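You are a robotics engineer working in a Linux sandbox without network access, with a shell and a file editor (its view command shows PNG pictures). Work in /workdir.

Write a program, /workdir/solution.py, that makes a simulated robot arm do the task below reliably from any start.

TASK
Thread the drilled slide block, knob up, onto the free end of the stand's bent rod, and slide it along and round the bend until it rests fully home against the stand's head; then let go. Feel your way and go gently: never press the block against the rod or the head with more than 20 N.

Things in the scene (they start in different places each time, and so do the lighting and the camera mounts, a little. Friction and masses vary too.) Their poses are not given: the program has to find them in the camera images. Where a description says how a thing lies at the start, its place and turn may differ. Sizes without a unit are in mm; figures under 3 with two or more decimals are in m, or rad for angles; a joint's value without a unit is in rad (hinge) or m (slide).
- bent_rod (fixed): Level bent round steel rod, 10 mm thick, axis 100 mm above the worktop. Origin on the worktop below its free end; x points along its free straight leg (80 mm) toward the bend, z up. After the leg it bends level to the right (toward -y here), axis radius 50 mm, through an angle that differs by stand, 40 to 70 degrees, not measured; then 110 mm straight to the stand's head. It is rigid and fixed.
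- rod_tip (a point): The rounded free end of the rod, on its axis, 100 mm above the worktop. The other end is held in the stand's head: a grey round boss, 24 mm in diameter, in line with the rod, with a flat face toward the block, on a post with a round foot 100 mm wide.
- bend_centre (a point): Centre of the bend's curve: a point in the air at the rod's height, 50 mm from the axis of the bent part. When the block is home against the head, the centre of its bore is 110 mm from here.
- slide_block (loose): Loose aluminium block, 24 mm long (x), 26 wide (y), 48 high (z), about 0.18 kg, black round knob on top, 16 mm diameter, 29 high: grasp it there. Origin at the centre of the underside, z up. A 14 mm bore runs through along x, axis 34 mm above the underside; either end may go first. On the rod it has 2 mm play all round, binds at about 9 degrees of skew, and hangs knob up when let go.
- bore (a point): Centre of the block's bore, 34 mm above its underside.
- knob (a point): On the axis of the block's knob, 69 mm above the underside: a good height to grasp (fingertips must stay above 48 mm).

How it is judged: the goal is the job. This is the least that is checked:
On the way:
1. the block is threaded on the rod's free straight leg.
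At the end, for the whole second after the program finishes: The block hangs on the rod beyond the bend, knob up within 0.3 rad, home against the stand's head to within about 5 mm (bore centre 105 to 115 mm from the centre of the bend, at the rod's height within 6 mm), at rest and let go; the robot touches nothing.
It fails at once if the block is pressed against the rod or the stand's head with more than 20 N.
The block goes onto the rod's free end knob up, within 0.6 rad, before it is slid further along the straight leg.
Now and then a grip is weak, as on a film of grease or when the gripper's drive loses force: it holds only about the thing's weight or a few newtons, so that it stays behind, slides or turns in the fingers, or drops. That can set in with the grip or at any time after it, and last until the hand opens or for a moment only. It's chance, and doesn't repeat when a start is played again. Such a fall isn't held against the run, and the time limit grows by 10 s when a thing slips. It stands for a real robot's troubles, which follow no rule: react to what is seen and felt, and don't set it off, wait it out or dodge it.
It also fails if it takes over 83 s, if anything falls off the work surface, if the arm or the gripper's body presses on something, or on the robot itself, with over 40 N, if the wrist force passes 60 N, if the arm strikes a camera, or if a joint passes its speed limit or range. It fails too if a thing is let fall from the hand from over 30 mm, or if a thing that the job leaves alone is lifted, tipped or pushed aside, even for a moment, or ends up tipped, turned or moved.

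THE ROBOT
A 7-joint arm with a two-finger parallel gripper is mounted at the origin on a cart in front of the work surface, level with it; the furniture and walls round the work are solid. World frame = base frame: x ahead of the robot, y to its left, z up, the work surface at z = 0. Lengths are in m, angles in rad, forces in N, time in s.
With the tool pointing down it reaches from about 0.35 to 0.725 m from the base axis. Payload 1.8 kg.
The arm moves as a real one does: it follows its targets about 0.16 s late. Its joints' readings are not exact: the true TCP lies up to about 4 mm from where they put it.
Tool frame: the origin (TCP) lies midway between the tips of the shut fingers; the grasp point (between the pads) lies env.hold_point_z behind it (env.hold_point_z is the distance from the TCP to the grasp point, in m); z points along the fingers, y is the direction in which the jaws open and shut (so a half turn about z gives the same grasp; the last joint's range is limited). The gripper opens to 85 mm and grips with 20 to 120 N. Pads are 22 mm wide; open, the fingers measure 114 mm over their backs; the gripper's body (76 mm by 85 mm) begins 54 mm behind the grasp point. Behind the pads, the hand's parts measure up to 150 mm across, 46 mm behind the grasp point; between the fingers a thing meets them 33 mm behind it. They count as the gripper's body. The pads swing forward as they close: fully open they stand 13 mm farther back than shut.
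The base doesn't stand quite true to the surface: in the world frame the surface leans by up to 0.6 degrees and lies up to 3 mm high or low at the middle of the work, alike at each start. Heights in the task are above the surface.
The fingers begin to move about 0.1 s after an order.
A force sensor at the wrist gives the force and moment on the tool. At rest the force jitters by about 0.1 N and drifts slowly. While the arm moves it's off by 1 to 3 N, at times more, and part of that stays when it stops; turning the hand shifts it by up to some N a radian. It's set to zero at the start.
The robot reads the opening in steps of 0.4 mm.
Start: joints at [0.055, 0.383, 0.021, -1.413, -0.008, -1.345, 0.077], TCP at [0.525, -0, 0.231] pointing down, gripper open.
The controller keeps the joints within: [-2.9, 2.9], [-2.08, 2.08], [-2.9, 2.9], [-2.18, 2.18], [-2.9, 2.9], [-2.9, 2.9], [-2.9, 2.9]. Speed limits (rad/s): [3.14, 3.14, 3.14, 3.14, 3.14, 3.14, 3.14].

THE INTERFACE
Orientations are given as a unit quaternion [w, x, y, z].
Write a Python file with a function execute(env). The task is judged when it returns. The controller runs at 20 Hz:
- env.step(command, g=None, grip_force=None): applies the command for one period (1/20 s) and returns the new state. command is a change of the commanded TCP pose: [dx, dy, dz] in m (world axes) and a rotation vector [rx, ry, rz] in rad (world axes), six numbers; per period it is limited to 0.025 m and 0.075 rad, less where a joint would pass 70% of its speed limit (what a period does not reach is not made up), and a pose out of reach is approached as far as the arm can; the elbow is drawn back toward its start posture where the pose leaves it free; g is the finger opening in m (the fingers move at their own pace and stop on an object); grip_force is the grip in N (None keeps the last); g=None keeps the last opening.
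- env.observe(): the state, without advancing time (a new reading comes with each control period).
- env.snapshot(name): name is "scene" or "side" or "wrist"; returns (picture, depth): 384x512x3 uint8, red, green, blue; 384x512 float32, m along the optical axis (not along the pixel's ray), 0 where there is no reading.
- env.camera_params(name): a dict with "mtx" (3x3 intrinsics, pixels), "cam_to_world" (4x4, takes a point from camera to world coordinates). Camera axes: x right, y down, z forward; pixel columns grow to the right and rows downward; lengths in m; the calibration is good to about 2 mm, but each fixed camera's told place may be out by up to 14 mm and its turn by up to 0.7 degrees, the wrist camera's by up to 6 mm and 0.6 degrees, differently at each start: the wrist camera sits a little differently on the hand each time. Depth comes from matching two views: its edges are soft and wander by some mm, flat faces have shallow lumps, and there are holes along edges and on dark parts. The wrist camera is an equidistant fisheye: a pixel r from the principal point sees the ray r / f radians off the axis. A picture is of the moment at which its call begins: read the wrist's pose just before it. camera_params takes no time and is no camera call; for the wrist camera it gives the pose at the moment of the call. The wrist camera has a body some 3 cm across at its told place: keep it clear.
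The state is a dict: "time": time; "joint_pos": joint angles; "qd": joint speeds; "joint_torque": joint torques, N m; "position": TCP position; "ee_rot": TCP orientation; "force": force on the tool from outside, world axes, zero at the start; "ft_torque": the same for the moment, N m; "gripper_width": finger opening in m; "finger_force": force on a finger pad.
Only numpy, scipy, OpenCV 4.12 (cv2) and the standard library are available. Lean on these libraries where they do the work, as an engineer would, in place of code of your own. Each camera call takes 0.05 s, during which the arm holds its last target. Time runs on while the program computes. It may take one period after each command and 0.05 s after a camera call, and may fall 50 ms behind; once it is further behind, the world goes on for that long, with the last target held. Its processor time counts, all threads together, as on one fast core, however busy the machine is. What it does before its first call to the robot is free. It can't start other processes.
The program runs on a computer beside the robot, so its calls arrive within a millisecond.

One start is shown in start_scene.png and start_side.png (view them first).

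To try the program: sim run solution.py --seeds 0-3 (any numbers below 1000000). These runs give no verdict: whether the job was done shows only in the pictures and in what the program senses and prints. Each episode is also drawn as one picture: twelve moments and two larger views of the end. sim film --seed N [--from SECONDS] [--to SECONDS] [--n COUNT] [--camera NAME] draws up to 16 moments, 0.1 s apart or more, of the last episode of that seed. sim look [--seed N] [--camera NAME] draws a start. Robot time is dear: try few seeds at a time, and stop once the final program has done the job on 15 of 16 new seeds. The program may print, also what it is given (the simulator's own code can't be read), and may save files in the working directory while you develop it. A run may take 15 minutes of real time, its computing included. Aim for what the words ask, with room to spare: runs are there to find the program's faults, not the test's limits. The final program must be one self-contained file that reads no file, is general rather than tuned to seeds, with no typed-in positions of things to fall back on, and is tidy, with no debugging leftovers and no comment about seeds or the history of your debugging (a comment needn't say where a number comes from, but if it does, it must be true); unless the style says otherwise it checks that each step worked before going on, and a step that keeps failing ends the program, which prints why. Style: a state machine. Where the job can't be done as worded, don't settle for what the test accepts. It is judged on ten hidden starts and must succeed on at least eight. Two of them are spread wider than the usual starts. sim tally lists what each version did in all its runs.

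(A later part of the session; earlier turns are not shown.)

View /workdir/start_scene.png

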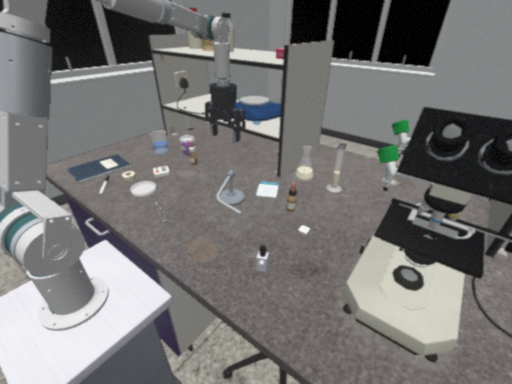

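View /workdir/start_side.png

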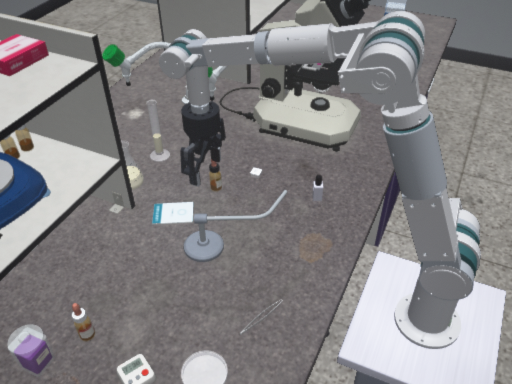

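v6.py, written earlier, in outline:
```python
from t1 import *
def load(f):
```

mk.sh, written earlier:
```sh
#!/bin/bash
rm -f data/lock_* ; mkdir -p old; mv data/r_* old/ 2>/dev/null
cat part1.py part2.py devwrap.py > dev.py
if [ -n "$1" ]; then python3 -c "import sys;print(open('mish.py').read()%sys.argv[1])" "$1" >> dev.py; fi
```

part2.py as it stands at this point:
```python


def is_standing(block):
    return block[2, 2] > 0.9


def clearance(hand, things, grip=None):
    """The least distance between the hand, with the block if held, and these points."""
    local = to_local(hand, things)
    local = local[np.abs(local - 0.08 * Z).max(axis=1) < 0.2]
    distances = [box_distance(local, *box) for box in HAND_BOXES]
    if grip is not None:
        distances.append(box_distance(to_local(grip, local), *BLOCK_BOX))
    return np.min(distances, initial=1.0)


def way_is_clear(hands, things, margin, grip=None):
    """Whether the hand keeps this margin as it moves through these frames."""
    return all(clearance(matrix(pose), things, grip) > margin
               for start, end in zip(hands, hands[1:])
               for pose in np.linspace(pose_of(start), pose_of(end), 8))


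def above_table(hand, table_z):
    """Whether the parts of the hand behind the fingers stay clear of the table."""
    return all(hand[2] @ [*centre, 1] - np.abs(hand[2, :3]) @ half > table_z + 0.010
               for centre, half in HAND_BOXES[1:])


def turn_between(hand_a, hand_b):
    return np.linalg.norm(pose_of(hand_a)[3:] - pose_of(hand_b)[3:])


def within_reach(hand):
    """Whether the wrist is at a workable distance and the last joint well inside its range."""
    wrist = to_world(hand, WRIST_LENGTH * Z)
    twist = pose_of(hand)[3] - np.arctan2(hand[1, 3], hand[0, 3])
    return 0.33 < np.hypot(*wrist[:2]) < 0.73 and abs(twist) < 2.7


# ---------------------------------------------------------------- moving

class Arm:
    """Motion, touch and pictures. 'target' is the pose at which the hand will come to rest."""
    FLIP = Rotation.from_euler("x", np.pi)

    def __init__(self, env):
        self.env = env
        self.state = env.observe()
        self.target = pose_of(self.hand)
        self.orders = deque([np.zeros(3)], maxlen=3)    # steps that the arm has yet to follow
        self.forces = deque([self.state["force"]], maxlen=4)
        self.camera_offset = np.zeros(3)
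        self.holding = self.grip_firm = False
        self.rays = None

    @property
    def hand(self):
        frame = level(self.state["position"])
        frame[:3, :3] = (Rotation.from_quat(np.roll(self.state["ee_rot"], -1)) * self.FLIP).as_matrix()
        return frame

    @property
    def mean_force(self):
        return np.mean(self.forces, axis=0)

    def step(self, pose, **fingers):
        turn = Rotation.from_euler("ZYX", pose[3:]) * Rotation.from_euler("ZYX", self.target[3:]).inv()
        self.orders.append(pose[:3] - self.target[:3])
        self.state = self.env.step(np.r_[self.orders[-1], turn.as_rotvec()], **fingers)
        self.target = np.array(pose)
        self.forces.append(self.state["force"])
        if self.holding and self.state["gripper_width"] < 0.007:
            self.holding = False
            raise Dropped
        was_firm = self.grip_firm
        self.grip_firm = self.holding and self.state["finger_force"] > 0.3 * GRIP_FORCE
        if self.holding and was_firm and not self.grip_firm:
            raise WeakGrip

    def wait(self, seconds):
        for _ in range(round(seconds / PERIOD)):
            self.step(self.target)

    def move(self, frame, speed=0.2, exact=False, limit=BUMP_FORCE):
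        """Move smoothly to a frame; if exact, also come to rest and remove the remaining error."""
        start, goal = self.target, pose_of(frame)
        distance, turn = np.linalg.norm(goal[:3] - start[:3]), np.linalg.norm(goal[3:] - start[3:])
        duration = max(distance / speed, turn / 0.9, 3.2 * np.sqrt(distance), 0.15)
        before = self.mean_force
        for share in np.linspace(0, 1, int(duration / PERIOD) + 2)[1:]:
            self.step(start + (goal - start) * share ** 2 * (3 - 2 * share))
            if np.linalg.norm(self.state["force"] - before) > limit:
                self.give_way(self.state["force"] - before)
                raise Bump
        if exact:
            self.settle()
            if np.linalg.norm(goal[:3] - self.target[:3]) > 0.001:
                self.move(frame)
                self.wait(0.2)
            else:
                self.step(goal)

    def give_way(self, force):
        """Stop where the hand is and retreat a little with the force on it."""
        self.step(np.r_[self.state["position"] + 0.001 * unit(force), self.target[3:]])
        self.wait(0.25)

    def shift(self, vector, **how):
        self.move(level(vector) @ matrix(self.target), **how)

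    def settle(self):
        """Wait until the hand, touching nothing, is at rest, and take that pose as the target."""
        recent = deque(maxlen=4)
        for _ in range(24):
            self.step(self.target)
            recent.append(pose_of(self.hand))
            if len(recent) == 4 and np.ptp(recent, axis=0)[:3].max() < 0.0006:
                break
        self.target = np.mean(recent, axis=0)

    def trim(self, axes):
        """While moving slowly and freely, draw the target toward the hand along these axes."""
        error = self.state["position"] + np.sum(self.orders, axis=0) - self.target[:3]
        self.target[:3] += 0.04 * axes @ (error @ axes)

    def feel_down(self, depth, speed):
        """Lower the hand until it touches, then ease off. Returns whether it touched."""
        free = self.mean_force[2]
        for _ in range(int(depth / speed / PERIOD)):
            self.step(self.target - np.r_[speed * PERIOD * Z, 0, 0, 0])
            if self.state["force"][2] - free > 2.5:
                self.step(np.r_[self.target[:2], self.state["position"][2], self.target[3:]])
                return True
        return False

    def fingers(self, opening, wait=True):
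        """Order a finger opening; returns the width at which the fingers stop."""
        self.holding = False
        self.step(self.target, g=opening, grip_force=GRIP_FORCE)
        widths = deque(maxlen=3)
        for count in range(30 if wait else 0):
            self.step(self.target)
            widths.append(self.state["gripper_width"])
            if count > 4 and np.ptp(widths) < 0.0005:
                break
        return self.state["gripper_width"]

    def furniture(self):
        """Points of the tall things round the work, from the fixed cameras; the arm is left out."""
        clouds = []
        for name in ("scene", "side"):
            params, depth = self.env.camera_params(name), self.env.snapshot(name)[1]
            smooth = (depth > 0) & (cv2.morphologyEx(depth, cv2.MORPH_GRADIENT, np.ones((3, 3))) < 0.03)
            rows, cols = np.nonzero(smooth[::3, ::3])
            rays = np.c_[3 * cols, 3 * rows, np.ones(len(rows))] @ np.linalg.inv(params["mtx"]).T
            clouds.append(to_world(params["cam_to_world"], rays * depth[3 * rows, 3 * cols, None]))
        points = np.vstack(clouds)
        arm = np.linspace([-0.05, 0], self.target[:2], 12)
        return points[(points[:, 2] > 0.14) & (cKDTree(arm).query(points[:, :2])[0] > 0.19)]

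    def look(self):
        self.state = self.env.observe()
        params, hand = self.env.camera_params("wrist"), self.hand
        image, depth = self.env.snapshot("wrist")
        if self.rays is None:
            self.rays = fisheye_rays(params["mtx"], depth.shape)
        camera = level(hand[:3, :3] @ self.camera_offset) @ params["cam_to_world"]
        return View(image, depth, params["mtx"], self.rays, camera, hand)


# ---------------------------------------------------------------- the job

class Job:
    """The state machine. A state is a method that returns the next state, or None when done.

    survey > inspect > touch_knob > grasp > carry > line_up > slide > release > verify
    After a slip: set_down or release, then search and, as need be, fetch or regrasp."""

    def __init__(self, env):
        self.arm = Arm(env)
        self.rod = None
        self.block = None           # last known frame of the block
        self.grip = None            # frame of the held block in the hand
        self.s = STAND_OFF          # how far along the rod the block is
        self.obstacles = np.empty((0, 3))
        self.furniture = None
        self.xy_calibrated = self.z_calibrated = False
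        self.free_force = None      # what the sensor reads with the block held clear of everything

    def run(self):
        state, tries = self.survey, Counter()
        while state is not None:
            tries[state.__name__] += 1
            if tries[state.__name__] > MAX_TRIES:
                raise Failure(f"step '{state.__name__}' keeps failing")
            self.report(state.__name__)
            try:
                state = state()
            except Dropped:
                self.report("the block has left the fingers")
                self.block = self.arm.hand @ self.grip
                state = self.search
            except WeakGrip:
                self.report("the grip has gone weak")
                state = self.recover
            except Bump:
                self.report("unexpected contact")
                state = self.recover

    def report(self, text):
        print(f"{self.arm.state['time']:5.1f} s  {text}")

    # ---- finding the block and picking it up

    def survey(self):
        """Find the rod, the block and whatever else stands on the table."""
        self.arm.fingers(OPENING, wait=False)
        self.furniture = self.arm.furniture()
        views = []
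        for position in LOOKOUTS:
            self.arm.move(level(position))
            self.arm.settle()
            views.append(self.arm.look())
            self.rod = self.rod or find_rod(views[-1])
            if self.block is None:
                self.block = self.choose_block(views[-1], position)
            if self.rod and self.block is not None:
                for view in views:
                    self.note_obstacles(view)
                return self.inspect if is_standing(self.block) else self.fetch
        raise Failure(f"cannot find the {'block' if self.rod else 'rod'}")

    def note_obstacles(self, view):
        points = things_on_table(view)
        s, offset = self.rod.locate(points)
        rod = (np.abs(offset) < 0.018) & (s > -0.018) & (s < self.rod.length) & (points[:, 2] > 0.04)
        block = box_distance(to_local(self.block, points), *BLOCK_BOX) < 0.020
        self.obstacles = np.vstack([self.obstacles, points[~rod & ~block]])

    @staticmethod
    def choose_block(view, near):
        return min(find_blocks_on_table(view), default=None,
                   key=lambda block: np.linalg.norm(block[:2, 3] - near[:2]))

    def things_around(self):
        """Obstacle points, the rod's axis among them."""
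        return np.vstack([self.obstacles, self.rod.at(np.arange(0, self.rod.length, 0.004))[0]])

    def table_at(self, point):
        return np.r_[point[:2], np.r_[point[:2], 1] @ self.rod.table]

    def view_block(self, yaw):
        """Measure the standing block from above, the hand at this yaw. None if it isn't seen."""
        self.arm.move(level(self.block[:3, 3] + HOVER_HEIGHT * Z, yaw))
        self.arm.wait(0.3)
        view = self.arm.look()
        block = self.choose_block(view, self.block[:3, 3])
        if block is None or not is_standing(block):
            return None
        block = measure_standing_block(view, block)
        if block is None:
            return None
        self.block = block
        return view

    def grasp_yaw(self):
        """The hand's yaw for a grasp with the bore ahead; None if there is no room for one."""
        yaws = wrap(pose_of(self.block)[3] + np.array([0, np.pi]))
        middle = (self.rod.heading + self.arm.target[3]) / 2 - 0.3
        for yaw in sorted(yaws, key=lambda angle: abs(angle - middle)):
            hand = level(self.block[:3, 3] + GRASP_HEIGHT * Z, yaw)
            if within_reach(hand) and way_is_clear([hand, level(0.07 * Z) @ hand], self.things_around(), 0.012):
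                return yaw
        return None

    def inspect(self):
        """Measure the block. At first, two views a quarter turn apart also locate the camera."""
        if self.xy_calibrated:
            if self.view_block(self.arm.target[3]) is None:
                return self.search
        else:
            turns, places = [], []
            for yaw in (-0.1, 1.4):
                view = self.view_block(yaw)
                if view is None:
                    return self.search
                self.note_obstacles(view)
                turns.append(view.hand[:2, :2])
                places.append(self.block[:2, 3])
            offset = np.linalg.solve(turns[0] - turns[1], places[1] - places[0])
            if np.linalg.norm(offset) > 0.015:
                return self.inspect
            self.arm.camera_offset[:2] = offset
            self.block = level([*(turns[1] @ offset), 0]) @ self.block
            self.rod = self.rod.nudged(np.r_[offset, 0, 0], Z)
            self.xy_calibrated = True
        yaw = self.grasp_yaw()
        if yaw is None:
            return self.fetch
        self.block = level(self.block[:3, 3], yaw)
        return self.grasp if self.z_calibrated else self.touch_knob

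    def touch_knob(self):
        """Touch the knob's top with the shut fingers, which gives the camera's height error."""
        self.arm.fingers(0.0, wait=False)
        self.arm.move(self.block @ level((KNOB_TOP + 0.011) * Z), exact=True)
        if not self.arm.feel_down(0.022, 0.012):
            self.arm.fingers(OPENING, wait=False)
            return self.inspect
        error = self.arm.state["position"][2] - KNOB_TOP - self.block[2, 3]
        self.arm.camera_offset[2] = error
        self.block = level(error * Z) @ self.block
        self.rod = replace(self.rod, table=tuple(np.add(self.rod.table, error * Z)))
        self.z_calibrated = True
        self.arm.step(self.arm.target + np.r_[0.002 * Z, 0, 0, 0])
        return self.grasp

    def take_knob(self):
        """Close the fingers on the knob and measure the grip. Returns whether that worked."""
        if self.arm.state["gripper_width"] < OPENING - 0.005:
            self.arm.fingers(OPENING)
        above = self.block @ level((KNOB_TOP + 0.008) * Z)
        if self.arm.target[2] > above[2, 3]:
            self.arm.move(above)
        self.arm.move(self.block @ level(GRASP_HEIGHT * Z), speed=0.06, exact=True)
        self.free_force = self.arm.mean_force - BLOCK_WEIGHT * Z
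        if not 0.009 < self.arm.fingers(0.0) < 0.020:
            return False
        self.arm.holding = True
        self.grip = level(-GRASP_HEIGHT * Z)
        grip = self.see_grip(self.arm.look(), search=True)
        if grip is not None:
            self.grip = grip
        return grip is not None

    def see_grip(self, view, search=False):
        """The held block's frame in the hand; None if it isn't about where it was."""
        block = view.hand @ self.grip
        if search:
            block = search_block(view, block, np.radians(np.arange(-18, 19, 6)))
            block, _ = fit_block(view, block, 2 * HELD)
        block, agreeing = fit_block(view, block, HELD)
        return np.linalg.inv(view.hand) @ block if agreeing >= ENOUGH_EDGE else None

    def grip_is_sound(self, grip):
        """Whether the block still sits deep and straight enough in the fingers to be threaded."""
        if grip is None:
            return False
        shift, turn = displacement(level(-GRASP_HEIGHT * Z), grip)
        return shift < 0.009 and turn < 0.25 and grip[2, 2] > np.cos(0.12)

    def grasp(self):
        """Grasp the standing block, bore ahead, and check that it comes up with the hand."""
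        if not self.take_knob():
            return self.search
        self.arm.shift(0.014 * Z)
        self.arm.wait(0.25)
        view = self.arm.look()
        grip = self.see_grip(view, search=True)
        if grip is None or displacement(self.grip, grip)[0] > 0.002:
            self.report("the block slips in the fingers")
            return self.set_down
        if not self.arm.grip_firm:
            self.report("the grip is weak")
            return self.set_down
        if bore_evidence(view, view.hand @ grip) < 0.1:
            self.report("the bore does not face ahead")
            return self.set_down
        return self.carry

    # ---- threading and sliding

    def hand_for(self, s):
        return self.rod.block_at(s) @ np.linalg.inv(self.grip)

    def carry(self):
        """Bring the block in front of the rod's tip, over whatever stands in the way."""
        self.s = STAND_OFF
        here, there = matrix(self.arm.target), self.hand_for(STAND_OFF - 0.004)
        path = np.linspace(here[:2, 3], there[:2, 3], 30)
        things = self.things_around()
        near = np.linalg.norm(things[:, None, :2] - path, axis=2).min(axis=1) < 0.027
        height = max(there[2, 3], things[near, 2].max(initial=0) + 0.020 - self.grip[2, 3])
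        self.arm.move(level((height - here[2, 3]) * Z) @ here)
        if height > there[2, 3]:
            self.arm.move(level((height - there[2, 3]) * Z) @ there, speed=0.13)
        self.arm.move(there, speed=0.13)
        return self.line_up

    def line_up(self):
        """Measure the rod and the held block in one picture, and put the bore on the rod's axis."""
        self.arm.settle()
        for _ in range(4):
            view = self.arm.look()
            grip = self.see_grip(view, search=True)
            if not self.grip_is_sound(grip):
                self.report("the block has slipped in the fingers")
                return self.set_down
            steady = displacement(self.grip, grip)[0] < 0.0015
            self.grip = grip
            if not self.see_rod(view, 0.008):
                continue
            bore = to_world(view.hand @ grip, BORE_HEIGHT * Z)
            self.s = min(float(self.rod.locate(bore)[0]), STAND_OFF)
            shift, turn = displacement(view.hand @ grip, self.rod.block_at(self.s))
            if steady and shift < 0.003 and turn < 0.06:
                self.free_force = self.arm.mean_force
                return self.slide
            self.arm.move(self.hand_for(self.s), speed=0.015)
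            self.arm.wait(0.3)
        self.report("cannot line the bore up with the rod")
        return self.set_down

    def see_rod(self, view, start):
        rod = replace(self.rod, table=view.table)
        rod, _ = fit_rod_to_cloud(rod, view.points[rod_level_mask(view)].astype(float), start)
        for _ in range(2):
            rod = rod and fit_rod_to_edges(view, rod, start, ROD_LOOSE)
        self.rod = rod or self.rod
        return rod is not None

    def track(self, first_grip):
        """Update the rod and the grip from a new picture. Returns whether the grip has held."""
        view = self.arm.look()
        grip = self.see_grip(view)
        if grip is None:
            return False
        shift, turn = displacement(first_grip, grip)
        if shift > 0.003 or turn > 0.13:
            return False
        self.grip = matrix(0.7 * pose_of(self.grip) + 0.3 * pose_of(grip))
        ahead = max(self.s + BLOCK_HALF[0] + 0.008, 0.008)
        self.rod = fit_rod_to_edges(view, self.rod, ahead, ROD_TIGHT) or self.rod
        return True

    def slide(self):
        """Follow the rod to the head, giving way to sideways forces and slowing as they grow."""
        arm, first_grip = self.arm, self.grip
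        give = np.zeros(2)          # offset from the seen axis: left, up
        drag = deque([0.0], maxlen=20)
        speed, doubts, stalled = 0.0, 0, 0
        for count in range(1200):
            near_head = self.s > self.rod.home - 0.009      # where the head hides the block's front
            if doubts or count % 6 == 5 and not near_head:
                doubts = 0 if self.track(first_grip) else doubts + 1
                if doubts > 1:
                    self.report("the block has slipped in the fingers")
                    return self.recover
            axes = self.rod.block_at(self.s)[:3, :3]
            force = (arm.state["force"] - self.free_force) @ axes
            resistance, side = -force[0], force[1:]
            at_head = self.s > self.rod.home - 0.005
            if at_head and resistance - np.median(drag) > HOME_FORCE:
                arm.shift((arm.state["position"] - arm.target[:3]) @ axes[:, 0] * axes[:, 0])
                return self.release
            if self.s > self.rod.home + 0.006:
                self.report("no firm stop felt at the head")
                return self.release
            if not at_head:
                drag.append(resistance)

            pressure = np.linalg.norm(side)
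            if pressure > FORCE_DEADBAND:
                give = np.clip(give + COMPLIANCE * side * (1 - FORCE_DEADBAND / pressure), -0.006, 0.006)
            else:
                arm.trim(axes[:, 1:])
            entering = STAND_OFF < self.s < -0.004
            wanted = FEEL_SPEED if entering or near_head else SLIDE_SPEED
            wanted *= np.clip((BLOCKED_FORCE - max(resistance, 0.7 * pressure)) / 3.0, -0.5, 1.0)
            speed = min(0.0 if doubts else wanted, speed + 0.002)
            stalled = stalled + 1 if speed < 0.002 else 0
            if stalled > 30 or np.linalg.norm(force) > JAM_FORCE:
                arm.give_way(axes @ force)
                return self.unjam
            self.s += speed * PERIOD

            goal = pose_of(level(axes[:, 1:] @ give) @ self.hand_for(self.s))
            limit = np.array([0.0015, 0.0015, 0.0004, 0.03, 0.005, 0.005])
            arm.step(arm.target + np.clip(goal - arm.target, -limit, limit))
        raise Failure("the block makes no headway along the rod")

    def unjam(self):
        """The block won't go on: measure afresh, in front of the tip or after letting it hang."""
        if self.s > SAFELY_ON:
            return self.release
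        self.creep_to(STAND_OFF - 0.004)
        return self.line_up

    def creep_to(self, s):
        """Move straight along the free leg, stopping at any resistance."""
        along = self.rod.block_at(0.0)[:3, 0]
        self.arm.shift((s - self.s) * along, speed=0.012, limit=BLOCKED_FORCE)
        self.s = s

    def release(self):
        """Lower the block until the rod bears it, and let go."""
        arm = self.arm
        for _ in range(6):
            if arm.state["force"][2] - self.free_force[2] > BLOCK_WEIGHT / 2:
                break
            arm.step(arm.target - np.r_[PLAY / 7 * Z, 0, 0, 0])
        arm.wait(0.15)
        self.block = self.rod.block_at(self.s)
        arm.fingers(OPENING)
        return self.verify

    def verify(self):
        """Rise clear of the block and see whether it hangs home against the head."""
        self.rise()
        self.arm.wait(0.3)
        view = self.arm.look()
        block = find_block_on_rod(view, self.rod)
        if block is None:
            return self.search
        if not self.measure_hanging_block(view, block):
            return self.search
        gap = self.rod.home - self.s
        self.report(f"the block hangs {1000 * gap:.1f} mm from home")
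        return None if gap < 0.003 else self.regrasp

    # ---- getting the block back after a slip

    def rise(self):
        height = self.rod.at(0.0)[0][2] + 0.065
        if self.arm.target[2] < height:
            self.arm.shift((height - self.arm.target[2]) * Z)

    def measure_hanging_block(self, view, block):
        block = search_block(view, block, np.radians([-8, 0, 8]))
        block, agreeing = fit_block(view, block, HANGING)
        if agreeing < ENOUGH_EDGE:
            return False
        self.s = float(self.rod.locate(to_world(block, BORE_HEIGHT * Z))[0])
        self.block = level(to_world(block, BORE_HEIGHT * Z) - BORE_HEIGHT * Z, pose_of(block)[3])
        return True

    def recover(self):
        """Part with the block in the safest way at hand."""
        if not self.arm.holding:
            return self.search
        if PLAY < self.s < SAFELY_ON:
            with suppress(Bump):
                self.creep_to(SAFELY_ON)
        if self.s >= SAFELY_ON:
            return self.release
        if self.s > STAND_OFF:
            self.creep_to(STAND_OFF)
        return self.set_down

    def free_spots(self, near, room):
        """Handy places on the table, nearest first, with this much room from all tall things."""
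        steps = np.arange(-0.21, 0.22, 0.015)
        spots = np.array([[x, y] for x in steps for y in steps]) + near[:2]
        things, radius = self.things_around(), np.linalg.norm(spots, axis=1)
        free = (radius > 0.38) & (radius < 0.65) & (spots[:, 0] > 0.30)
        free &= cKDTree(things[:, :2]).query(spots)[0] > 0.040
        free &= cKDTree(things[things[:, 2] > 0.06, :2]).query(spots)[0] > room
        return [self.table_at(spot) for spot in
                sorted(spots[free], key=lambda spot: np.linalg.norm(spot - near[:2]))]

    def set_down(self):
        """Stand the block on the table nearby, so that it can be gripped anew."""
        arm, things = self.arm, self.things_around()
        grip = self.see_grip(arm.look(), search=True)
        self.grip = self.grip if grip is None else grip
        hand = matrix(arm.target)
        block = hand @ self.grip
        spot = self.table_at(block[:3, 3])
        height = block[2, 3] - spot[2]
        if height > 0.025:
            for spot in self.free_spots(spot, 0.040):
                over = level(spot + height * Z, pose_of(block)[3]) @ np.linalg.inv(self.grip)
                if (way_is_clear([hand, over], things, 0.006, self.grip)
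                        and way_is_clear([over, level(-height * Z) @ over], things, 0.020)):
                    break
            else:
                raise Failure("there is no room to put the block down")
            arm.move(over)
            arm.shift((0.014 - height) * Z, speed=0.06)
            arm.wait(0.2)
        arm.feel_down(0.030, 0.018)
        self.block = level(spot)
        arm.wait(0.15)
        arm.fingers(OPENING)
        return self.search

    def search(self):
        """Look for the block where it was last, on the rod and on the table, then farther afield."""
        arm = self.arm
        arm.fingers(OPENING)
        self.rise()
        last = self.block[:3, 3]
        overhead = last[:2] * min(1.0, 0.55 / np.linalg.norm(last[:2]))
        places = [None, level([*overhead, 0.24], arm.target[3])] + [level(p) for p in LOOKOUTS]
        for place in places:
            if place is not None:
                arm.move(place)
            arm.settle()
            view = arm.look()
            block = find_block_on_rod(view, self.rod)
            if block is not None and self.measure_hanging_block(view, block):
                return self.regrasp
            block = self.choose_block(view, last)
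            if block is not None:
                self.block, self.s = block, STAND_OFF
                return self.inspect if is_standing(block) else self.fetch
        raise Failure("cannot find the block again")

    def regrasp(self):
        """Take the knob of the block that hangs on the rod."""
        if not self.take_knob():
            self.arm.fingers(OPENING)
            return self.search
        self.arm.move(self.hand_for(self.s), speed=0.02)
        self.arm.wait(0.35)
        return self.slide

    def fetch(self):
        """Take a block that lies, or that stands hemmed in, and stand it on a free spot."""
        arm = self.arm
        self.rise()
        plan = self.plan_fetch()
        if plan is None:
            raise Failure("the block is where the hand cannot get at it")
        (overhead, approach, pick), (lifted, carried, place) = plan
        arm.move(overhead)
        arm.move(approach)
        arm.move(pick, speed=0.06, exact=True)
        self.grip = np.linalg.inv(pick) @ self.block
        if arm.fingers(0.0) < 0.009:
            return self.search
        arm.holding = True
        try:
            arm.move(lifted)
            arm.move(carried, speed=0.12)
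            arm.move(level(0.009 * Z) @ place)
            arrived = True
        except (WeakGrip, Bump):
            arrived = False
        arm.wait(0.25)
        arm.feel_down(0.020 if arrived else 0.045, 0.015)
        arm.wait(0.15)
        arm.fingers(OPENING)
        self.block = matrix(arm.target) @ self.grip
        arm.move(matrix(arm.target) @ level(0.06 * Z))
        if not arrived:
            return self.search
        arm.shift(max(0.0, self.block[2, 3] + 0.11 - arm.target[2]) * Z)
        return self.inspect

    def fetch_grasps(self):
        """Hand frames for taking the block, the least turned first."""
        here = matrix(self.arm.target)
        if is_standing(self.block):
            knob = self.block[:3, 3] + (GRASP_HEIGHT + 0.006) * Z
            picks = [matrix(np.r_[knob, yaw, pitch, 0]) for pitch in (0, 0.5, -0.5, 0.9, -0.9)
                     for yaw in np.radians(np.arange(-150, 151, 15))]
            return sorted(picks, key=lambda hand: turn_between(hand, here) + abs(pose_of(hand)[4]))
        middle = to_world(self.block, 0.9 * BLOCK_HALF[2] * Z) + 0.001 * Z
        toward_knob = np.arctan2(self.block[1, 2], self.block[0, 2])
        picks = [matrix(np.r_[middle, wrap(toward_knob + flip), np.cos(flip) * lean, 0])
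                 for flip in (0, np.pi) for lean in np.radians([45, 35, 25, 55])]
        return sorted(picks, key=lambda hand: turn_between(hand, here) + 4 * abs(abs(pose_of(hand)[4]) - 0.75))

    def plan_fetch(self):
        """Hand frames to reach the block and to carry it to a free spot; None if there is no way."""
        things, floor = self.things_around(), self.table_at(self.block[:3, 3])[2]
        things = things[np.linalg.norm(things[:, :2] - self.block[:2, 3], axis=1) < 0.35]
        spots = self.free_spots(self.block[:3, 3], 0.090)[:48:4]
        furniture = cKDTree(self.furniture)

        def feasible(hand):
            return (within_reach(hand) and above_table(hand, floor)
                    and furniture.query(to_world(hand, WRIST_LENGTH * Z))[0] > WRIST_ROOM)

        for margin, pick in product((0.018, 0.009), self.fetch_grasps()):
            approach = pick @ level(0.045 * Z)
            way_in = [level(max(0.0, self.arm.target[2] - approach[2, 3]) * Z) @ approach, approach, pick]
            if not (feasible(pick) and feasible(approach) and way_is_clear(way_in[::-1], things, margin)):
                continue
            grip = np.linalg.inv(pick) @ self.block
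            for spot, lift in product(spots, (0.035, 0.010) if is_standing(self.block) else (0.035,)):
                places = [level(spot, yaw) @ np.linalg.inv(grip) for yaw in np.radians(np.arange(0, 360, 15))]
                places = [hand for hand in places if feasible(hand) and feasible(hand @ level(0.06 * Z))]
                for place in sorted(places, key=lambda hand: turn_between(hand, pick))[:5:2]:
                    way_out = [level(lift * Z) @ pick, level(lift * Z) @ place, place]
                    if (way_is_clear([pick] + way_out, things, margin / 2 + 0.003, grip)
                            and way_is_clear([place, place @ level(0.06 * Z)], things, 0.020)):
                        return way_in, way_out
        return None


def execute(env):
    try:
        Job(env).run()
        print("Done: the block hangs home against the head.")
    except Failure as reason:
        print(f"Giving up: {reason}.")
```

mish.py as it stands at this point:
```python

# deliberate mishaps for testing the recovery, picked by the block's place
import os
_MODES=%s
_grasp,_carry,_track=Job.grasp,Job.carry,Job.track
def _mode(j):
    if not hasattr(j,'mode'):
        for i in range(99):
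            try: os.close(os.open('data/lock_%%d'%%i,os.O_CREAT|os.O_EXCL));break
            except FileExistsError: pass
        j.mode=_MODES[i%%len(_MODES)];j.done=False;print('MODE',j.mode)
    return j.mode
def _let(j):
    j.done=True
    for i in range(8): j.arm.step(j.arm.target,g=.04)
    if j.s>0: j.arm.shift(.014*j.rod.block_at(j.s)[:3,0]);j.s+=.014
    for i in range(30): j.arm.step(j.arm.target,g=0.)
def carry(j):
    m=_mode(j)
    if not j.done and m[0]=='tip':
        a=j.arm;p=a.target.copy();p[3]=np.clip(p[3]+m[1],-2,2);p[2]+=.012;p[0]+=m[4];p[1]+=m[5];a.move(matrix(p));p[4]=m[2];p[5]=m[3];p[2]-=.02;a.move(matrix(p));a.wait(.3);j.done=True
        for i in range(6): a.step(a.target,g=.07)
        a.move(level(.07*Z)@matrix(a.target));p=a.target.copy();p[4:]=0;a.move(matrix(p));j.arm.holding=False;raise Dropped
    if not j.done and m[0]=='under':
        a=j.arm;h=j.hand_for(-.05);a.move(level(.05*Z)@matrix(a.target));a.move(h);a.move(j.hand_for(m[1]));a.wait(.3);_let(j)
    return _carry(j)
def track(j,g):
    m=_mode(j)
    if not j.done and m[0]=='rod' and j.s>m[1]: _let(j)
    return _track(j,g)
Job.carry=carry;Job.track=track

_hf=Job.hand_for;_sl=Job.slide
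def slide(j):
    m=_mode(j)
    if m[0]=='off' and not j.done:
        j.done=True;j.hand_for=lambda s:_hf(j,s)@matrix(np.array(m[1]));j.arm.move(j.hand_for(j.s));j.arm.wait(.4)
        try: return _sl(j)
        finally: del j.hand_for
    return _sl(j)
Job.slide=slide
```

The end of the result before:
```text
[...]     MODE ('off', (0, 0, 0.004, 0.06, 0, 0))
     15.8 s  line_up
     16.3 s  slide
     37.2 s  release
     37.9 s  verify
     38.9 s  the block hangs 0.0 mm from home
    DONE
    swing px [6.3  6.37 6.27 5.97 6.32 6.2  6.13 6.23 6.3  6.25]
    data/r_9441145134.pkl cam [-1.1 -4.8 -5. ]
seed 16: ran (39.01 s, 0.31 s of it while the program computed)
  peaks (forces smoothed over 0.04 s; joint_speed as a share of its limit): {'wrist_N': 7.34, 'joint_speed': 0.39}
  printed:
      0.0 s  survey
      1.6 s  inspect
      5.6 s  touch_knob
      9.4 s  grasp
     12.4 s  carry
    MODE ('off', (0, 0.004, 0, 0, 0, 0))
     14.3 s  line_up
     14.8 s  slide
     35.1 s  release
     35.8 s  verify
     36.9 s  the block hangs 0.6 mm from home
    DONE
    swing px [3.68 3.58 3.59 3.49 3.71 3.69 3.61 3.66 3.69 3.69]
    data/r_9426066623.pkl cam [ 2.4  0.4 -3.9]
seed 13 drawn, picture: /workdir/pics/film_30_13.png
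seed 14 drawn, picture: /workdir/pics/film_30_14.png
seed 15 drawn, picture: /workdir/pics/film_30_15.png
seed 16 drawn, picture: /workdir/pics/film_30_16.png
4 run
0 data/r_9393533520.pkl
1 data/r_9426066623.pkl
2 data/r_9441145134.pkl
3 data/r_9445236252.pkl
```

```bash
cd /workdir; python3 -c "
from v6 import *
for f in ('data/r_9393533520.pkl','data/r_9445236252.pkl'):
  sh,log=pickle.load(open(f,'rb'))
  for l in log:
    if 8.6<l[0]['time']<12: print(round(l[0]['time'],2),l[1]*[1e3,1e3,1e3,57,57,57],l[0]['position']*1e3,l[0]['force'],round(l[0]['gripper_width']*1e3,1),round(l[0]['finger_force']))
" | awk 'NR<70 || NR%3==0'
```

View /workdir/pics/l3.png

```text
8.65 [ 455.1 -255.2   91.8  -18.9    0.     0. ] [ 454.  -255.4   89.4] [0.3 0.2 0.2] 0.0 0
8.7 [ 455.1 -255.2   91.2  -18.9    0.     0. ] [ 454.  -255.4   88.9] [ 0.2 -0.1  0.1] 0.0 0
8.75 [ 455.1 -255.2   90.6  -18.9    0.     0. ] [ 453.9 -255.3   88.3] [ 0.1 -0.1  0.3] 0.0 0
8.8 [ 455.1 -255.2   90.   -18.9    0.     0. ] [ 453.9 -255.3   87.8] [-0.1  0.1  0. ] 0.0 0
8.85 [ 455.1 -255.2   89.4  -18.9    0.     0. ] [ 453.8 -255.3   87.3] [0.2 0.1 0.2] 0.0 0
8.9 [ 455.1 -255.2   88.8  -18.9    0.     0. ] [ 453.8 -255.3   86.8] [-0.1  0.1  0.2] 0.0 0
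8.95 [ 455.1 -255.2   88.2  -18.9    0.     0. ] [ 453.8 -255.3   86.3] [-0.2  0.1 -0. ] 0.0 0
9.0 [ 455.1 -255.2   87.6  -18.9    0.     0. ] [ 453.9 -255.3   85.8] [0.1 0.2 0.2] 0.0 0
9.05 [ 455.1 -255.2   87.   -18.9    0.     0. ] [ 453.9 -255.3   85.3] [0.3 0.3 0.1] 0.0 0
9.1 [ 455.1 -255.2   86.4  -18.9    0.     0. ] [ 453.9 -255.3   84.8] [0.1 0.  0. ] 0.0 0
9.15 [ 455.1 -255.2   85.8  -18.9    0.     0. ] [ 453.9 -255.3   84.3] [ 0.1 -0.   0.1] 0.0 0
9.2 [ 455.1 -255.2   85.2  -18.9    0.     0. ] [ 454.  -255.3   83.8] [ 0.   0.2 -0.1] 0.0 0
9.25 [ 455.1 -255.2   84.6  -18.9    0.     0. ] [ 454.  -255.3   83.4] [ 0.1  0.2 -0.1] 0.0 0
9.3 [ 455.1 -255.2   84.   -18.9    0.     0. ] [ 454.  -255.3   82.9] [ 0.1  0.1 -0.1] 0.0 0
9.35 [ 455.1 -255.2   83.4  -18.9    0.     0. ] [ 454.1 -255.3   82.5] [0.  0.1 0. ] 0.0 0
9.4 [ 455.1 -255.2   82.8  -18.9    0.     0. ] [ 454.1 -255.4   82. ] [-0.1  0.3  0.1] 0.0 0
9.45 [ 455.1 -255.2   82.2  -18.9    0.     0. ] [ 454.1 -255.4   81.3] [0.  0.2 0.1] 0.0 0
9.5 [ 455.1 -255.2   81.6  -18.9    0.     0. ] [ 454.  -255.3   80.6] [ 0.1  0.  -0.1] 0.0 0
9.55 [ 455.1 -255.2   81.   -18.9    0.     0. ] [ 454.  -255.3   79.9] [ 0.2  0.1 -0. ] 0.0 0
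9.6 [ 455.1 -255.2   80.4  -18.9    0.     0. ] [ 454.  -255.3   79.2] [0.1 0.1 0.3] 0.0 0
9.65 [ 455.1 -255.2   79.8  -18.9    0.     0. ] [ 454.  -255.3   78.5] [0.2 0.2 0. ] 0.0 0
9.7 [ 455.1 -255.2   79.2  -18.9    0.     0. ] [ 453.9 -255.3   77.8] [0.3 0.  0.2] 0.0 0
9.75 [ 455.1 -255.2   78.6  -18.9    0.     0. ] [ 453.9 -255.3   77.2] [0.2 0.2 0.3] 0.0 0
9.8 [ 455.1 -255.2   78.   -18.9    0.     0. ] [ 454.  -255.4   76.9] [0.3 0.2 2.6] 0.0 1
9.85 [ 455.1 -255.2   77.4  -18.9    0.     0. ] [ 454.2 -255.5   76.9] [-0.4  1.   6.1] 0.0 3
9.9 [ 455.1 -255.2   76.9  -18.9    0.     0. ] [ 454.4 -255.7   76.8] [-0.6  1.5  8.9] 0.0 4
9.95 [ 455.1 -255.2   78.9  -18.9    0.     0. ] [ 454.5 -255.9   76.8] [-0.8  1.7 10.4] 0.0 5
10.0 [ 455.1 -255.2   78.9  -18.9    0.     0. ] [ 454.6 -255.9   76.8] [-0.9  1.9 11.4] 0.0 6
10.05 [ 455.1 -255.2   78.9  -18.9    0.     0. ] [ 453.9 -258.    77. ] [-1.4  0.2 10.5] 6.0 5
10.1 [ 455.1 -255.2   78.9  -18.9    0.     0. ] [ 452.5 -261.1   77.2] [-1.5 -0.4  9.2] 13.5 4
10.15 [ 455.1 -255.2   78.9  -18.9    0.     0. ] [ 451.6 -263.1   77.2] [-0.2 -0.6  8.8] 20.9 4
10.2 [ 455.1 -255.2   78.9  -18.9    0.     0. ] [ 450.3 -265.3   77.1] [-0.9 -1.7  5.6] 28.3 3
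10.25 [ 455.1 -255.2   78.9  -18.9    0.     0. ] [ 451.  -264.5   76.7] [-0.1 -1.   5.7] 35.8 3
10.3 [ 455.1 -255.2   78.9  -18.9    0.     0. ] [ 452.8 -259.9   75.8] [-0.4 -0.2  5.9] 41.4 3
10.35 [ 455.1 -255.2   78.9  -18.9    0.     0. ] [ 453.7 -256.3   75.2] [-0.2  1.4  6.3] 42.1 3
10.4 [ 455.1 -255.2   78.9  -18.9    0.     0. ] [ 454.8 -255.4   75.3] [0.4 0.1 5.2] 42.1 2
10.45 [ 455.1 -255.2   78.9  -18.9    0.     0. ] [ 455.  -253.8   74.8] [-0.1  1.7  6.3] 42.1 4
10.5 [ 455.1 -255.2   78.9  -18.9    0.     0. ] [ 454.8 -255.3   75.1] [0.5 0.2 7.8] 42.1 4
10.55 [ 455.1 -255.2   78.3  -18.9    0.     0. ] [ 454.5 -255.6   75.1] [-0.1  0.6  7.6] 42.1 4
10.6 [ 455.1 -255.2   76.5  -18.9    0.     0. ] [ 454.9 -255.5   75. ] [0.1 0.6 9. ] 42.1 4
10.65 [ 455.1 -255.2   74.   -18.9    0.     0. ] [ 455.5 -255.    74.8] [-0.2  1.5 12.1] 42.1 6
10.7 [ 455.1 -255.2   70.8  -18.9    0.     0. ] [ 456.4 -254.6   74.5] [-0.2  2.4 16.3] 42.1 8
10.75 [ 455.1 -255.2   67.2  -18.9    0.     0. ] [ 457.7 -254.1   74.1] [-0.6  3.4 22.2] 42.1 11
10.8 [ 456.4 -254.5   75.5  -18.9    0.     0. ] [ 459.  -252.7   73.7] [ 0.2  4.1 21.1] 42.1 11
10.85 [ 456.4 -254.5   75.5  -18.9    0.     0. ] [ 459.7 -251.2   73.4] [ 0.8  4.5 19.6] 42.1 10
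10.9 [ 456.4 -254.5   75.5  -18.9    0.     0. ] [ 459.4 -250.5   73.3] [ 0.3  4.2 18.4] 42.1 9
10.95 [ 456.4 -254.5   75.5  -18.9    0.     0. ] [ 459.1 -250.4   73.3] [ 0.4  3.9 17.8] 42.1 9
11.0 [ 456.4 -254.5   75.5  -18.9    0.     0. ] [ 458.9 -250.5   73.4] [ 0.3  3.8 17.3] 42.1 9
11.05 [ 456.4 -254.5   75.5  -18.9    0.     0. ] [ 458.8 -250.6   73.5] [ 0.2  3.7 17. ] 42.1 9
11.1 [ 456.4 -254.5   75.5  -18.9    0.     0. ] [ 458.8 -250.6   73.5] [ 0.2  3.6 16.9] 42.1 8
11.15 [ 456.4 -254.5   75.5  -18.9    0.     0. ] [ 458.8 -250.7   73.5] [ 0.3  3.6 16.6] 42.1 8
11.2 [ 456.4 -254.5   75.5  -18.9    0.     0. ] [ 458.8 -250.8   73.5] [ 0.3  3.5 16.5] 42.1 8
11.25 [ 456.4 -254.5   75.5  -18.9    0.     0. ] [ 458.8 -251.    73.6] [ 0.2  3.5 16.5] 42.1 8
11.3 [ 456.4 -254.5   75.5  -18.9    0.     0. ] [ 458.9 -251.1   73.6] [ 0.1  3.5 16.5] 42.1 8
11.35 [ 456.4 -254.5   75.5  -18.9    0.     0. ] [ 458.9 -251.2   73.7] [ 0.1  3.5 16.2] 42.1 8
11.4 [ 456.4 -254.5   75.5  -18.9    0.     0. ] [ 458.9 -251.4   73.7] [ 0.1  3.4 16. ] 42.1 8
11.45 [ 456.4 -254.5   76.1  -18.9    0.     0. ] [ 458.9 -251.5   73.7] [ 0.1  3.3 15.4] 42.1 8
11.5 [ 456.4 -254.5   78.1  -18.9    0.     0. ] [ 458.5 -251.8   73.9] [ 0.   2.9 13. ] 42.1 7
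11.55 [ 456.4 -254.5   81.1  -18.9    0.     0. ] [ 457.5 -252.4   74.3] [0.2 1.8 9.2] 42.1 5
11.6 [ 456.4 -254.5   85.1  -18.9    0.     0. ] [ 455.7 -253.4   75. ] [0.4 0.5 3.3] 42.1 2
11.65 [ 456.4 -254.5   89.9  -18.9    0.     0. ] [ 453.8 -253.9   76. ] [-0.2 -0.5 -1. ] 42.1 0
11.7 [ 455.7 -253.6   74.   -18.9    0.     0. ] [ 452.8 -253.9   77. ] [-0.9  0.4  1.2] 42.1 0
11.75 [ 455.7 -253.6   74.   -18.9    0.     0. ] [ 454.5 -255.    75.9] [-0.1  0.1 -0.5] 42.1 0
11.8 [ 455.7 -253.6   74.   -18.9    0.     0. ] [ 456.  -255.5   74.9] [ 0.4 -0.   0.2] 42.1 0
11.85 [ 455.7 -253.6   74.   -18.9    0.     0. ] [ 455.7 -255.    73.8] [ 0.2  0.3 -0.3] 42.1 0
11.9 [ 455.7 -253.6   74.   -18.9    0.     0. ] [ 455.6 -254.2   72.9] [ 0.3  0.2 -0.2] 42.1 0
11.95 [ 455.7 -253.6   74.   -18.9    0.     0. ] [ 455.6 -254.    72.6] [ 0.3 -0.2  0.1] 42.1 0
8.65 [ 420.8 -243.9   89.7  -12.5    0.     0. ] [ 420.3 -244.1   88.6] [-0.2  0.2  0. ] 0.0 0
8.7 [ 420.8 -243.9   89.1  -12.5    0.     0. ] [ 420.3 -244.    88.1] [-0.   0.1  0.2] 0.0 0
8.85 [ 420.8 -243.9   87.3  -12.5    0.     0. ] [ 420.3 -244.    86.7] [-0.2  0.1  0. ] 0.0 0
9.0 [ 420.8 -243.9   85.5  -12.5    0.     0. ] [ 420.3 -244.    85.2] [-0.1 -0.  -0.1] 0.0 0
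9.15 [ 420.8 -243.9   83.7  -12.5    0.     0. ] [ 420.2 -244.    83.2] [-0.1  0.1 -0.2] 0.0 0
9.3 [ 420.8 -243.9   81.9  -12.5    0.     0. ] [ 420.2 -243.9   81.2] [-0.3  0.1  0.1] 0.0 0
9.45 [ 420.8 -243.9   80.1  -12.5    0.     0. ] [ 420.2 -243.9   79.4] [-0.1  0.  -0. ] 0.0 0
9.6 [ 420.8 -243.9   78.3  -12.5    0.     0. ] [ 420.2 -243.9   77.6] [-0.4  0.2  0.1] 0.0 0
9.75 [ 420.8 -243.9   77.   -12.5    0.     0. ] [ 420.5 -244.3   77. ] [-1.   1.3  7.8] 0.0 4
9.9 [ 420.8 -243.9   79.   -12.5    0.     0. ] [ 420.1 -246.5   77.2] [-1.2 -0.4  8. ] 6.0 4
10.05 [ 420.8 -243.9   79.   -12.5    0.     0. ] [ 418.1 -253.5   77.3] [-0.9 -1.9  4.6] 28.3 2
10.2 [ 420.8 -243.9   79.   -12.5    0.     0. ] [ 419.6 -244.9   75.7] [-1.   0.2  2.1] 42.1 1
10.35 [ 420.8 -243.9   79.   -12.5    0.     0. ] [ 420.1 -243.8   75.6] [-0.2 -0.3  1.4] 42.1 1
10.5 [ 420.8 -243.9   74.1  -12.5    0.     0. ] [ 420.  -243.5   75.3] [-0.6  0.4  5.2] 42.1 3
10.65 [ 420.8 -243.9   63.7  -12.5    0.     0. ] [ 423.7 -242.8   74.1] [-1.4  4.  27.5] 42.1 14
10.8 [ 421.9 -243.1   75.7  -12.5    0.     0. ] [ 423.6 -240.6   74.1] [ 0.1  2.7 14.6] 42.1 7
10.95 [ 421.9 -243.1   75.7  -12.5    0.     0. ] [ 422.  -241.2   74.5] [-0.1  2.2 11.6] 42.1 6
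11.1 [ 421.9 -243.1   75.7  -12.5    0.     0. ] [ 422.  -241.4   74.6] [-0.2  1.7 11.1] 42.1 6
11.25 [ 421.9 -243.1   75.7  -12.5    0.     0. ] [ 422.1 -241.6   74.6] [-0.2  1.7 10.6] 42.1 5
11.4 [ 421.9 -243.1   78.2  -12.5    0.     0. ] [ 421.8 -241.8   74.8] [-0.   1.2  7.4] 42.1 4
11.55 [ 421.9 -243.1   90.1  -12.5    0.     0. ] [ 418.7 -241.5   78. ] [-0.5  0.1 -0.6] 42.1 0
11.7 [ 419.7 -242.2   74.9  -12.5    0.     0. ] [ 421.4 -243.9   78.1] [ 0.1 -0.1  0.3] 42.1 0
11.85 [ 419.7 -242.2   74.9  -12.5    0.     0. ] [ 420.  -242.2   75.1] [ 0.   0.3 -0.3] 42.1 0
```

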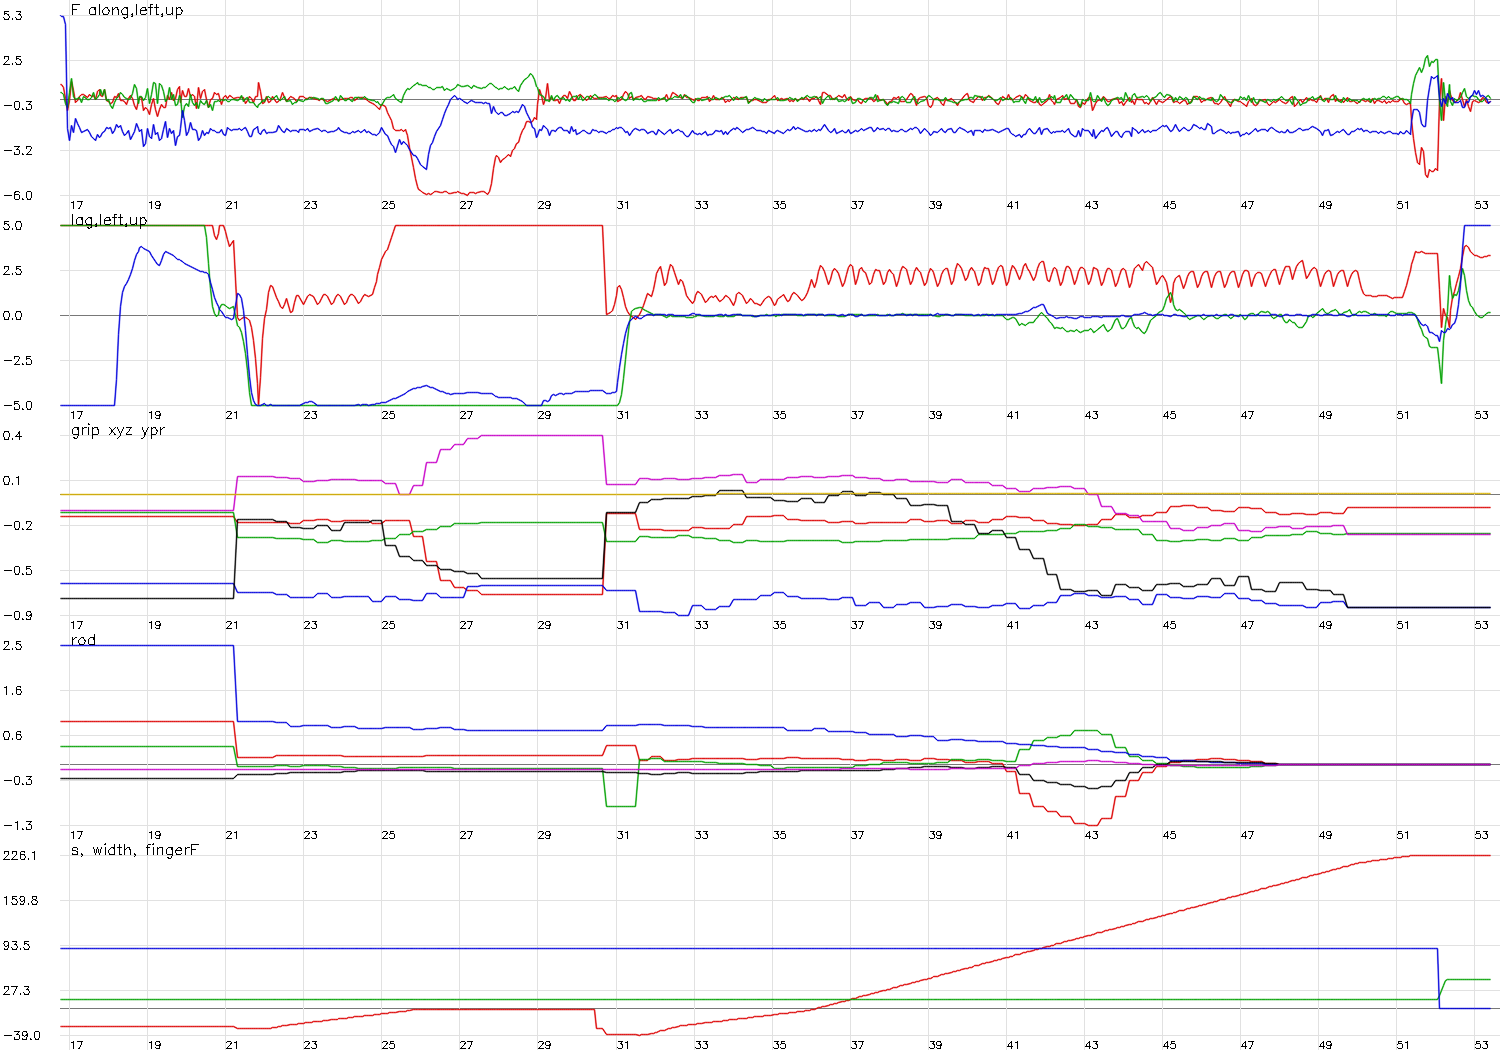

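```bash
cd /workdir; python3 - <<'E'
def sub(s,a,b):
    assert s.count(a)==1,(s.count(a),a)
    return s.replace(a,b)
def between(s,a,b,new):
    i=s.index(a);j=s.index(b,i);return s[:i]+new+s[j:]
s=open('part2.py').read()
s=between(s,"            if np.linalg.norm(self.state[\"force\"] - before) > limit","    def give_way",'''            force = self.state["force"]
            if np.linalg.norm(force - before) > limit and np.linalg.norm(force) > np.linalg.norm(before):
                self.give_way(force - before)
                raise Bump
        if exact and not self.settle():
            self.move(frame)
            self.wait(0.3)

''')
s=sub(s,'''if exact, also come to rest and remove the remaining error."""''','''if exact, also see that the hand comes to rest there."""''')
s=between(s,"    def settle","    def trim",'''    def settle(self, tolerance=0.005):
        """Wait for the hand, touching nothing, to come to rest. Returns whether it is on target.

        If it is not, the controller has dropped part of an order, and the target is put right."""
        recent = deque(maxlen=4)
        for _ in range(20):
            self.step(self.target)
            recent.append(pose_of(self.hand))
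            error = np.mean(recent, axis=0) - self.target
            miss = np.linalg.norm(error[:3])
            still = len(recent) == 4 and np.ptp(recent, axis=0)[:3].max() < 0.0007
            if still and not 0.0015 < miss < tolerance:
                break
        on_target = miss < tolerance and np.linalg.norm(error[3:]) < 0.03
        if not on_target:
            self.target = self.target + error
        return on_target

''')
s=sub(s,'''                self.step(np.r_[self.target[:2], self.state["position"][2], self.target[3:]])
''','''                self.step(self.target + np.r_[4 * speed * PERIOD * Z, 0, 0, 0])
''')
s=sub(s,'''            self.arm.settle()
            views.append''','''            self.arm.settle(tolerance=0.0)
            views.append''')
s=sub(s,"feel_down(0.022, 0.012)","feel_down(0.022, 0.010)")
s=sub(s,'''        self.arm.step(self.arm.target + np.r_[0.002 * Z, 0, 0, 0])
''','''        self.arm.shift(0.006 * Z)
        self.arm.wait(0.15)
''')
s=sub(s,'''        if self.arm.target[2] > above[2, 3]:
''','''        if np.linalg.norm(self.arm.target[:3] - above[:3, 3]) > 0.008:
''')
s=sub(s,'''            bore = to_world(view.hand @ grip, BORE_HEIGHT * Z)
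            self.s = min(float(self.rod.locate(bore)[0]), STAND_OFF)
''','''            self.s = min(self.s_of(view.hand @ grip), STAND_OFF)
''')
s=sub(s,"self.s = float(self.rod.locate(to_world(block, BORE_HEIGHT * Z))[0])","self.s = self.s_of(block)")
s=sub(s,"    def hand_for(self",'''    def s_of(self, block):
        return float(self.rod.locate(to_world(block, BORE_HEIGHT * Z))[0])

    def hand_for(self''')
s=sub(s,'''        if self.s > SAFELY_ON:
            return self.release
        self.creep_to(STAND_OFF - 0.004)''','''        if self.s_of(self.arm.hand @ self.grip) > SAFELY_ON:
            return self.release
        self.creep_to(STAND_OFF - 0.004)''')
s=sub(s,'''        along = self.rod.block_at(0.0)[:3, 0]
        self.arm.shift((s - self.s) * along,''','''        distance = s - self.s_of(matrix(self.arm.target) @ self.grip)
        self.arm.shift(distance * self.rod.block_at(0.0)[:3, 0],''')
s=sub(s,'''        if PLAY < self.s < SAFELY_ON:''','''        self.arm.wait(0.15)
        if self.s > STAND_OFF:
            self.s = self.s_of(self.arm.hand @ self.grip)
        if PLAY < self.s < SAFELY_ON:''')
s=sub(s,'''            for spot in self.free_spots(spot, 0.040):''','''            margin = min(0.006, clearance(hand, things, self.grip) - 0.001)
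            for spot in self.free_spots(spot, 0.040):''')
s=sub(s,"way_is_clear([hand, over], things, 0.006, self.grip)","way_is_clear([hand, over], things, margin, self.grip)")
s=sub(s,"arm.shift((arm.state[\"position\"] - arm.target[:3]) @ axes[:, 0] * axes[:, 0])","arm.shift(-0.002 * axes[:, 0])")
open('part2.py','w').write(s)
s=open('mish.py').read()
s=s.replace("a.wait(.3);_let(j)\n    return _carry","a.wait(.3);j.s=m[1];_let(j)\n    return _carry")
s=s.replace("    j.done=True\n    for i in range(8): j.arm.step(j.arm.target,g=.04)","    j.done=True;j.arm.holding=False\n    for i in range(8): j.arm.step(j.arm.target,g=.04)")
s=s.replace("    for i in range(30): j.arm.step(j.arm.target,g=0.)","    j.arm.holding=True\n    for i in range(30): j.arm.step(j.arm.target,g=0.)")
s=s.replace("a.move(matrix(p));a.wait(.3);j.done=True","a.move(matrix(p));a.wait(.3);j.done=True;a.holding=False")
open('mish.py','w').write(s)
E
./mk.sh "[('under',-.012),('under',-.004),('tip',1.2,-.75,0,-.0,.03),('tip',-1.,.75,0,.0,.02)]"; sim run dev.py --seeds 13,14,17,18
```

```text
seed 13: ran (85.69 s, 0.44 s of it while the program computed)
  peaks (forces smoothed over 0.04 s; joint_speed as a share of its limit): {'wrist_N': 9.43, 'joint_speed': 0.55}
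  printed:
      0.0 s  survey
      1.6 s  inspect
      5.8 s  touch_knob
     11.0 s  grasp
     13.7 s  carry
    MODE ('tip', 1.2, -0.75, 0, -0.0, 0.03)
     18.2 s  the block has left the fingers
     18.2 s  search
     19.6 s  fetch
     29.4 s  inspect
     30.6 s  grasp
     33.3 s  carry
     36.0 s  the grip has gone weak
     36.0 s  recover
     36.1 s  set_down
     39.2 s  search
     41.0 s  inspect
     42.0 s  grasp
     44.8 s  carry
     46.0 s  line_up
     47.0 s  slide
     49.6 s  the grip has gone weak
     49.6 s  recover
     51.1 s  set_down
     54.4 s  search
     56.1 s  inspect
     57.1 s  grasp
     59.9 s  carry
     61.1 s  line_up
     61.4 s  slide
     81.8 s  release
     82.4 s  verify
     83.4 s  the block hangs -0.1 mm from home
    DONE
    swing px [2.85 2.79 2.68 2.83 2.87 2.87 2.75 2.76 2.87 2.78]
    data/r_9595617242.pkl cam [-2.1  4.7 -5.2]
seed 14: ran (70.57 s, 2.67 s of it while the program computed)
  peaks (forces smoothed over 0.04 s; joint_speed as a share of its limit): {'wrist_N': 7.88, 'joint_speed': 0.58}
  printed:
      0.0 s  survey
      1.6 s  inspect
      5.8 s  touch_knob
     10.8 s  grasp
     13.4 s  carry
    MODE ('under', -0.004)
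     18.2 s  the block has left the fingers
     18.2 s  search
     23.6 s  fetch
     38.2 s  inspect
     39.6 s  grasp
     42.4 s  carry
     46.5 s  line_up
     47.0 s  slide
     66.5 s  release
     67.4 s  verify
     68.4 s  the block hangs -0.6 mm from home
    DONE
    swing px [5.87 5.95 5.97 5.97 6.02 5.98 5.87 5.9  5.8  5.89]
    data/r_9578239127.pkl cam [ 0.7  2.1 -4.1]
seed 17: ran (19.2 s)
  peaks (forces smoothed over 0.04 s; joint_speed as a share of its limit): {'wrist_N': 6.94, 'joint_speed': 0.43}
  printed:
      0.0 s  survey
      1.6 s  inspect
      5.7 s  touch_knob
     10.2 s  grasp
     12.9 s  carry
    MODE ('under', -0.012)
     16.3 s  the block has left the fingers
     16.3 s  search
     17.9 s  fetch
    GIVE UP the block is where the hand cannot get at it
    data/r_9524163598.pkl cam [-5.   0.6 -5.4]
seed 18: ran (21.1 s)
  peaks (forces smoothed over 0.04 s; joint_speed as a share of its limit): {'wrist_N': 6.99, 'joint_speed': 0.67}
  printed:
      0.0 s  survey
      1.6 s  inspect
      6.0 s  touch_knob
     11.1 s  grasp
     13.7 s  carry
    MODE ('tip', -1.0, 0.75, 0, 0.0, 0.02)
     18.0 s  the block has left the fingers
     18.0 s  search
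     19.4 s  fetch
    GIVE UP the block is where the hand cannot get at it
    data/r_9525866249.pkl cam [ 1.7  2.1 -6.9]
seed 13 drawn, picture: /workdir/pics/film_34_13.png
seed 14 drawn, picture: /workdir/pics/film_34_14.png
seed 17 drawn, picture: /workdir/pics/film_34_17.png
seed 18 drawn, picture: /workdir/pics/film_34_18.png
4 run
```

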